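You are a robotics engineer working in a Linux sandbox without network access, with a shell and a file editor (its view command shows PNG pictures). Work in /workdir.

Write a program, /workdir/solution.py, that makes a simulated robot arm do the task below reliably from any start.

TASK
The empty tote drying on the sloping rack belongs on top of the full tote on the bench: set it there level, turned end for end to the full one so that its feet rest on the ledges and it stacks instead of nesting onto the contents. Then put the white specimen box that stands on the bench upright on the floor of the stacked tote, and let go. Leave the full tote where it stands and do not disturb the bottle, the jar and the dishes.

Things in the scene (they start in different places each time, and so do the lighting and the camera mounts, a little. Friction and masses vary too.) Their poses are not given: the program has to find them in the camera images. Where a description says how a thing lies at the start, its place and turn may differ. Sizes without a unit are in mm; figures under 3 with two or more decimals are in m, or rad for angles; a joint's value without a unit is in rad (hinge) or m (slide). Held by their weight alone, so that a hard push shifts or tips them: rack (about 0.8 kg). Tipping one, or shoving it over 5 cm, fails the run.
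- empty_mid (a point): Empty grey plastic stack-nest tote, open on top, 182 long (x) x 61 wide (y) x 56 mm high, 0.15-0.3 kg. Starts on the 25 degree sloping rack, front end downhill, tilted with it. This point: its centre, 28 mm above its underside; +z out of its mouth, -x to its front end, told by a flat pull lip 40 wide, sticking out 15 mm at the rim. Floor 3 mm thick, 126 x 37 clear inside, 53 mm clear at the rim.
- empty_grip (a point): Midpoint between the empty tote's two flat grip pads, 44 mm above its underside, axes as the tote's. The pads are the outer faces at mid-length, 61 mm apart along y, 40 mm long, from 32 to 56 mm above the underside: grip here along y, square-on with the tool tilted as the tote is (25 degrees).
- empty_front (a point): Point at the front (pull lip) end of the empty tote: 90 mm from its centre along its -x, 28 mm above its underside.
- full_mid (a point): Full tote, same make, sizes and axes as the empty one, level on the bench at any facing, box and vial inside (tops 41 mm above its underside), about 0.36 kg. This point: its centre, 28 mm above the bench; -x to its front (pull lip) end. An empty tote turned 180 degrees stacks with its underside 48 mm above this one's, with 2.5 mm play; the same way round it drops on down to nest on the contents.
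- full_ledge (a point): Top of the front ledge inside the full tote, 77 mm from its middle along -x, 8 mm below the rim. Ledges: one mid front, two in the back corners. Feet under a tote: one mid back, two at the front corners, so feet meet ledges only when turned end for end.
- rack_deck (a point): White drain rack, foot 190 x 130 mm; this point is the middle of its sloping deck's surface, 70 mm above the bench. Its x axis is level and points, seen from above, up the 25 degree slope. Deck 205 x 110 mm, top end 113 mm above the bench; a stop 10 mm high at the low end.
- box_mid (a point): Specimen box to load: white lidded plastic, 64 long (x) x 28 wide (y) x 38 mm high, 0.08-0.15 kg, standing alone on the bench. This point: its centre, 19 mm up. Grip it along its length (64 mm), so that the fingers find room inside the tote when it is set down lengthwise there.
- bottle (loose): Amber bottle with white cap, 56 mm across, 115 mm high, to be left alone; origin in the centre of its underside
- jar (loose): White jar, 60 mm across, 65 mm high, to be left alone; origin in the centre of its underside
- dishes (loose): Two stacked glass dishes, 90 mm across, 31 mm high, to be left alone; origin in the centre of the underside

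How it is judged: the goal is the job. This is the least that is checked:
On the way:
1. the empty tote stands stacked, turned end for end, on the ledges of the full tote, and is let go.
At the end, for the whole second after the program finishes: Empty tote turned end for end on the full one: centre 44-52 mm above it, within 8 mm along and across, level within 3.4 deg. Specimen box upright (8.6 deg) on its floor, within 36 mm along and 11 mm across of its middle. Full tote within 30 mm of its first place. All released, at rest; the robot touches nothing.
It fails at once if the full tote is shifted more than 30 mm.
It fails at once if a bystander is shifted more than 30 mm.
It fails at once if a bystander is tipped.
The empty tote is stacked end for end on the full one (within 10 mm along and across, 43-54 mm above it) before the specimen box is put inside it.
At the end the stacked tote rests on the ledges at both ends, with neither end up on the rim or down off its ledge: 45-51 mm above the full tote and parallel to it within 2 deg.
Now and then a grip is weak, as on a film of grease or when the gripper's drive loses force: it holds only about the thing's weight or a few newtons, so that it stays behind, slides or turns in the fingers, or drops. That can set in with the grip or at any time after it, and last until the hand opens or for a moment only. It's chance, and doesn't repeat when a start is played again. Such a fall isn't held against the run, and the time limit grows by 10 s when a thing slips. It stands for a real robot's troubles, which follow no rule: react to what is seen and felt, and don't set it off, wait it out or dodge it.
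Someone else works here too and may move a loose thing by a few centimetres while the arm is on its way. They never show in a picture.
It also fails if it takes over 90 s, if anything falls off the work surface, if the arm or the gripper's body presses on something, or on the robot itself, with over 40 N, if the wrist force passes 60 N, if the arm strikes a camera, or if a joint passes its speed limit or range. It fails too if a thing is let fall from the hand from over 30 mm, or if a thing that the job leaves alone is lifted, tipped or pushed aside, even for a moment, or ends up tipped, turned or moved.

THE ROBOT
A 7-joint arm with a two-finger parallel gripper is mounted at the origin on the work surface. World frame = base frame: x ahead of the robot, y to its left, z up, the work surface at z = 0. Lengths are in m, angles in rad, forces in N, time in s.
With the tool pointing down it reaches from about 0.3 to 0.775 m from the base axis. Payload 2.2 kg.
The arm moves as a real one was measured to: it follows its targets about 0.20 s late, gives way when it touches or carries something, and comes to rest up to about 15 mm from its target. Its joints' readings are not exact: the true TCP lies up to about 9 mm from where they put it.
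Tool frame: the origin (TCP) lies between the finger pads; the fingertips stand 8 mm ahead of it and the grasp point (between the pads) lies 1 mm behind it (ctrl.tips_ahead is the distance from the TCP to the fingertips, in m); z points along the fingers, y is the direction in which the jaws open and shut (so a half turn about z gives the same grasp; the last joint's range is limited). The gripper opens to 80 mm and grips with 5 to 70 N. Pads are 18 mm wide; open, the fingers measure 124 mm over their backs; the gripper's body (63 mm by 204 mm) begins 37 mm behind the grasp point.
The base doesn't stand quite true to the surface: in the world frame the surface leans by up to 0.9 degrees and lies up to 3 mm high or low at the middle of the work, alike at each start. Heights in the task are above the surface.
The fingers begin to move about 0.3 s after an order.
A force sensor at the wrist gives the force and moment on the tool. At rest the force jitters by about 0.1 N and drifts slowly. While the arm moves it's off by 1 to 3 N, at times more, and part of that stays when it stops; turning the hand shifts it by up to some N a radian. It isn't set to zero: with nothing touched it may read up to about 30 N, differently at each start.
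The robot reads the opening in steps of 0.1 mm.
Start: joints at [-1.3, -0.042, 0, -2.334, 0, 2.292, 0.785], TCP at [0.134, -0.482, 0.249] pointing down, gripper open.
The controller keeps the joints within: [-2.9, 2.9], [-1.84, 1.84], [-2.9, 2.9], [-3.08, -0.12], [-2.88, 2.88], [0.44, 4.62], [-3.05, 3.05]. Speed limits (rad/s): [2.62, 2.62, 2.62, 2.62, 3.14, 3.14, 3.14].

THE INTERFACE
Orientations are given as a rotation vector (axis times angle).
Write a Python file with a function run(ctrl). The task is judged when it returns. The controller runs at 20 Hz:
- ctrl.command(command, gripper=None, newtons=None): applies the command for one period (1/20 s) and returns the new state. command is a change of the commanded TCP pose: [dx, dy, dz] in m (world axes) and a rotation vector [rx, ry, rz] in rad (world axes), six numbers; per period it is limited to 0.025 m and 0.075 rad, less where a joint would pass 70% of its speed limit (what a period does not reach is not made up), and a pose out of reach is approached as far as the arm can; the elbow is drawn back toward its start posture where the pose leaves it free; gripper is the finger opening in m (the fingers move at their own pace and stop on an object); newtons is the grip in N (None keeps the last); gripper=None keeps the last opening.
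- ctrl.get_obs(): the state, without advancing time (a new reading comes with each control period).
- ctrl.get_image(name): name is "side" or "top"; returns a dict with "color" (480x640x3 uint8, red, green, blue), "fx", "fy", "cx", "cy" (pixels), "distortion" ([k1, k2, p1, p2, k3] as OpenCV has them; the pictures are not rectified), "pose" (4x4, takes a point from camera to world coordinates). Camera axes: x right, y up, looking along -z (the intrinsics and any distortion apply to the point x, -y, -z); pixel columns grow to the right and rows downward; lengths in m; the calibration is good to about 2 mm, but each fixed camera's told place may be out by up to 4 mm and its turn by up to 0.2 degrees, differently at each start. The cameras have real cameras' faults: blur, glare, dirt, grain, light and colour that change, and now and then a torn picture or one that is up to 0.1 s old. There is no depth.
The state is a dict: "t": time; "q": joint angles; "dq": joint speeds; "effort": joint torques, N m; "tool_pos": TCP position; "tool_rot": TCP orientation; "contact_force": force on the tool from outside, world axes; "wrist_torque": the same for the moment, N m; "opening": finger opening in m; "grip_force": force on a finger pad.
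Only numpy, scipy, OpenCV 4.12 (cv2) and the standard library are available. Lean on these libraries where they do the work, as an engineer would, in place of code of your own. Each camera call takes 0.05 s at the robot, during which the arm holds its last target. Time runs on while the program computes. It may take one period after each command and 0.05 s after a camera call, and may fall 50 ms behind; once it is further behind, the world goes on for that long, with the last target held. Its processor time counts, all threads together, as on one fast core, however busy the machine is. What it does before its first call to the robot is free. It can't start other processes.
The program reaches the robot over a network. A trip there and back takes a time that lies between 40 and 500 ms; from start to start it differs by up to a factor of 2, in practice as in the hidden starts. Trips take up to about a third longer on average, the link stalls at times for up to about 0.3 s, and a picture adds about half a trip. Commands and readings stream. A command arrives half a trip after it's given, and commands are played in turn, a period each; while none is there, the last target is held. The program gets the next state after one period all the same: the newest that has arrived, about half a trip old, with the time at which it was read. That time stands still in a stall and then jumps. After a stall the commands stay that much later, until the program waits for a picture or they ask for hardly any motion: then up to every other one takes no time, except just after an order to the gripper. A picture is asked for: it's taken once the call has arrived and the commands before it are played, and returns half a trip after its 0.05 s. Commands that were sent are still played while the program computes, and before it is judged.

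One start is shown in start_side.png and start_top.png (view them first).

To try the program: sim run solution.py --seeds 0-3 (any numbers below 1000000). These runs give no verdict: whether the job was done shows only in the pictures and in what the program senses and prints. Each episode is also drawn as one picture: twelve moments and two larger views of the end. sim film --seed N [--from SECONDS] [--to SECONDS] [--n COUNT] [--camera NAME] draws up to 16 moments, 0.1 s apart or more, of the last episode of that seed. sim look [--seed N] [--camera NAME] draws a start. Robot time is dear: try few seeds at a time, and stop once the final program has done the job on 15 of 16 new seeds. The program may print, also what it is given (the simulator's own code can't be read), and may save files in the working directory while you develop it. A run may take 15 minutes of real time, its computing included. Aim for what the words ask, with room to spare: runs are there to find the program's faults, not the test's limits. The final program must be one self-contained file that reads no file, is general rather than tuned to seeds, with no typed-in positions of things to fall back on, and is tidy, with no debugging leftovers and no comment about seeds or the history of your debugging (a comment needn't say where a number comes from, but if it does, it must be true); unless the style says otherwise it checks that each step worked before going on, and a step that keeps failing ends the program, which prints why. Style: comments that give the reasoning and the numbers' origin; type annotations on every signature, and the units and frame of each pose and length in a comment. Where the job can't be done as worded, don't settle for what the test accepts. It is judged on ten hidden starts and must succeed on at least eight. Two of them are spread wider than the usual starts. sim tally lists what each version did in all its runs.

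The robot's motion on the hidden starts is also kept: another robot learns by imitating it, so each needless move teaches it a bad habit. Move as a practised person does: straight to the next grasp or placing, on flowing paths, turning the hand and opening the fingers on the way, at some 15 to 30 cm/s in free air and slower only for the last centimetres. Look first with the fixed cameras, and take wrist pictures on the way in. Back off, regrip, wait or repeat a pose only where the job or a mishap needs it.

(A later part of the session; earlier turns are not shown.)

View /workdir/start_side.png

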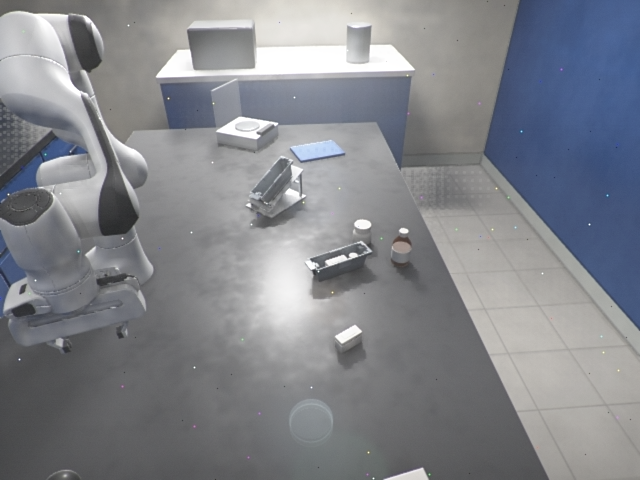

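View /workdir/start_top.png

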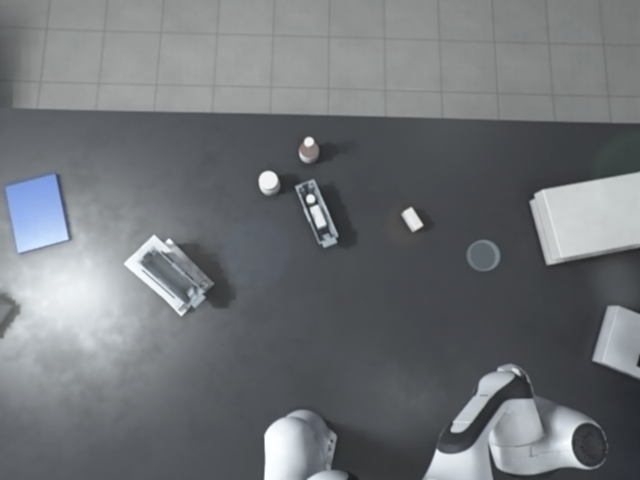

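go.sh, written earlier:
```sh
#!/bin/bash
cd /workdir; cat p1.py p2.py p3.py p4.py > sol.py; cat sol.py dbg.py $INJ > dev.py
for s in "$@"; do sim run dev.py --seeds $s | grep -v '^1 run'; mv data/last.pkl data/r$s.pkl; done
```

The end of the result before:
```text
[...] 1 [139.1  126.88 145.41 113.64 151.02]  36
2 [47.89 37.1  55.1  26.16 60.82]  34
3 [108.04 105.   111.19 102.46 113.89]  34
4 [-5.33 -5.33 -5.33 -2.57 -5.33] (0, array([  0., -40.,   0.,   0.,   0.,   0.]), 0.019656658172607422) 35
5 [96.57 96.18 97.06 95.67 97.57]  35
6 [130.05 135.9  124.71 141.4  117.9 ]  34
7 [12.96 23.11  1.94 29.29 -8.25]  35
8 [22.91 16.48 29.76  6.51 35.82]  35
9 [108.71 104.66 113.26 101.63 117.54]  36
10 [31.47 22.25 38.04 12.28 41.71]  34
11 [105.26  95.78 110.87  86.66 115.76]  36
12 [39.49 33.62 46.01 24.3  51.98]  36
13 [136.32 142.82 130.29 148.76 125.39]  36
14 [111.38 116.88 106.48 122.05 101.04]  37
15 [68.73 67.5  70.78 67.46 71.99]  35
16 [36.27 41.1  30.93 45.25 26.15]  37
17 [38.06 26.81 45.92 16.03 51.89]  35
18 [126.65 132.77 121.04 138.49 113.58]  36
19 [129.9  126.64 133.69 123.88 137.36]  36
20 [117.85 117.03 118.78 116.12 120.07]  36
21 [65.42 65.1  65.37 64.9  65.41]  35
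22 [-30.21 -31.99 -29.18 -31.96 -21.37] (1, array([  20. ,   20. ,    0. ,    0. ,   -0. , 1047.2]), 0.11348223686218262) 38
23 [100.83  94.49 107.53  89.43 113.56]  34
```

```bash
cd /workdir; ./go.sh 1 2 3
```

```text
seed 1: ran (7.4 s, 3.91 s of it while the program computed)
  peaks (forces smoothed over 0.04 s; joint_speed as a share of its limit): {'wrist_N': 0.1, 'joint_speed': 0.0}
  printed:
          refine ['top', 'side'] empty [ 0.3 -0.9 -0.  -5.2 -2.4 -6.5] full [-0.1  0.1  0.   0.1 -0.  -0.3] box [-0.3  0.1  0.  -0.  -0.   1.7]
          refine ['top', 'side'] empty [  0.3  -1.1  -0.   -3.3  -2.7 -10.1] full [-0.1 -0.2 -0.   0.  -0.  -0.9] box [-0.3  0.2  0.  -0.  -0.   1.7]
          refine ['top', 'side'] empty [-0.1 -0.2 -0.  -6.9 -1.7 -2.3] full [-0.3  0.2  0.   0.1 -0.   0.2] box [-0.3  0.1  0.  -0.  -0.   1.8]
    Giving up the rack, the totes and the box can't all be made out
seed 2: ran (48.19 s, 3.41 s of it while the program computed)
  peaks (forces smoothed over 0.04 s; joint_speed as a share of its limit): {'wrist_N': 11.33, 'joint_speed': 0.47}; upsets: ['box was moved 19 mm at 26.5 s']
  printed:
          9.6 follow empty True side 0.60/1270 [0. 0. 0. 0. 0. 0.]
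          refine ['side'] empty [-0.1 -0.  -0.1 -4.4  1.9 -1.8]
          11.8 pick empty True [1.4 0.9 1.2 4.8 1.4 0.9] 0.06075 [ 0.7  0.5 -0.1 -2.2 -0.5  3.1  1.5]
          refine ['top'] empty [-0.7 -0.3 -0.   1.1 -2.7  1.1]
          16.8 follow empty True top 0.48/496 side 0.32/878 [-0.2 -1.5  3.7 22.7 -2.1  1.3]
          16.8 follow full True top 0.00/0 side 0.60/798 [0. 0. 0. 0. 0. 0.]
          refine ['top', 'side'] empty [-0.1  0.3  2.2 10.9 -0.1  2.5] full [ 0.5  0.  -0.  -0.  -0.   0.8]
     22.1 s  the tote stands on the rim: feeling for the ledges
          28.6 insert False [ -0.8   4.9  11.   -4.2 -23.9   1.6] [  0.1  -3.  -11.3] lag 0.53 [ 0.3 -0.4  1.3 -1.8 -3.3  0.9]
          30.6 follow empty True top 0.42/552 side 0.27/834 [ 0.3  1.1  5.1 28.3 -1.5  1.9]
          30.6 follow full True top 0.08/457 side 0.51/136 [ -0.3 105.7   0.7   0.2  -0.6  89.9]
          refine ['top', 'side'] empty [ 0.5 -0.2  4.  -5.1  1.8  2.8] full [ -2.7 -10.5  -0.1   0.1  -0.2  23.1]
     30.6 s  a tote has moved: lining up again
          33.6 follow empty False top 0.32/589 side 0.04/685 [0. 0. 0. 0. 0. 0.]
          33.6 follow full True top 0.62/819 side 0.57/1238 [  2.7 -92.1  -0.6  -0.2   0.5 -82.5]
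     33.6 s  poor view of the totes
          refine ['top', 'side'] empty [-0.2  3.3  0.6 66.   3.5  5.2] full [-0.5 -1.1  0.   0.  -0.  -8.3]
     33.6 s  a tote has moved: lining up again
          36.7 follow empty True top 0.27/586 side 0.35/790 [-0.   2.   2.9 38.5 -2.9  2.4]
          36.7 follow full True top 0.49/121 side 0.59/755 [0. 0. 0. 0. 0. 0.]
          refine ['top', 'side'] empty [-0.5  1.1  1.4 20.7  1.1  8.5] full [ 0.   0.3  0.  -0.   0.1 -5.4]
     40.0 s  the tote stands on the rim: feeling for the ledges
          46.5 insert False [  6.8   2.4  16.7  -1.  -36.4  -2.1] [ 1.7 -3.5 -9.5] lag 0.52 [ 2.3 -0.7  3.1 -0.7 -2.   1.8]
    Giving up the empty tote won't go onto the ledges
seed 2 drawn, picture: /workdir/pics/film_32_2.png
seed 3: ran (42.87 s, 3.21 s of it while the program computed)
  peaks (forces smoothed over 0.04 s; joint_speed as a share of its limit): {'wrist_N': 5.3, 'joint_speed': 0.34}; upsets: ['box was moved 25 mm at 19.0 s']
  printed:
          9.8 follow empty True side 0.60/1356 [ -2.2  -6.3  -0.1   1.2 -12.3 -65.9]
          refine ['side'] empty [ 0.4  1.2 -0.  -0.4 -4.1  5.3]
          12.0 pick empty True [1.5 0.7 1.1 3.6 0.  2.4] 0.061155 [ 0.7  0.4 -0.2 -2.2 -0.6  3.1  1.7]
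          refine ['top'] empty [-0.6 -0.2  0.  -0.4 -0.7  1.4]
          16.1 follow empty True top 0.00/0 side 0.62/1322 [0. 0. 0. 0. 0. 0.]
          16.1 follow full True top 0.00/0 side 0.83/1767 [0. 0. 0. 0. 0. 0.]
          refine ['top', 'side'] empty [-0.9  0.5  1.  -0.2 -4.3  2.2] full [-1.2 -0.4  0.   0.  -0.   1.2]
     20.0 s  the tote stands on the rim: feeling for the ledges
          22.6 insert True [ 0.3  2.5  1.6  1.7 -8.5 -0.5] [ 4.6  0.1 -0.9] lag 0.58 [ 1.8 -0.7  0.2  0.1 -6.3 -0.3]
     23.2 s  tote set down
          refine ['side'] empty [  0.5  -1.2  -3.4 -25.5  -6.9   6.3] full [-0.2  0.2  0.   0.  -0.   0.5]
          stacked False [  0.9   1.6  -3.4 -20.6 -16.4   5.3] side 0.46/701
          refine ['top', 'side'] empty [ 0.2 -0.7  0.9 -9.2 13.5 32.2] full [ 0.1 -0.   0.   0.  -0.   0.8]
          stacked True [  1.2   1.1  -2.6 -34.3  -7.9  36.8] top 0.78/1942 side 0.71/707
          26.9 follow box True side 0.70/365 [-11.3  23.    0.2  -0.   -0.1  -0.5]
          refine ['side'] box [ 0.3 -0.1 -0.   0.  -0.1  4.3]
          29.6 pick box True [ 1.3 -0.7  2.4  4.   1.8  0.6] 0.06372 [-0.4  0.6 -0.  -2.   0.   2.7  0.2]
          32.7 follow empty True side 0.53/1785 [ 2.3  4.3  0.   0.1  0.  -3.2]
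          refine ['side'] empty [-0.3  0.8  0.   0.1  0.   3.2]
          35.5 set_down True [1.4 0.  3. ]
          37.6 follow box False side 0.75/160 [0. 0. 0. 0. 0. 0.]
          38.0 follow box False side 0.75/160 top 0.00/0 [0. 0. 0. 0. 0. 0.]
     38.0 s  looking for the box again
          refine ['top', 'side'] box [  -6.3    3.8   -4.6 -146.2   88.5  -25.9]
    Giving up the box has fallen over
seed 3 drawn, picture: /workdir/pics/film_33_3.png
```

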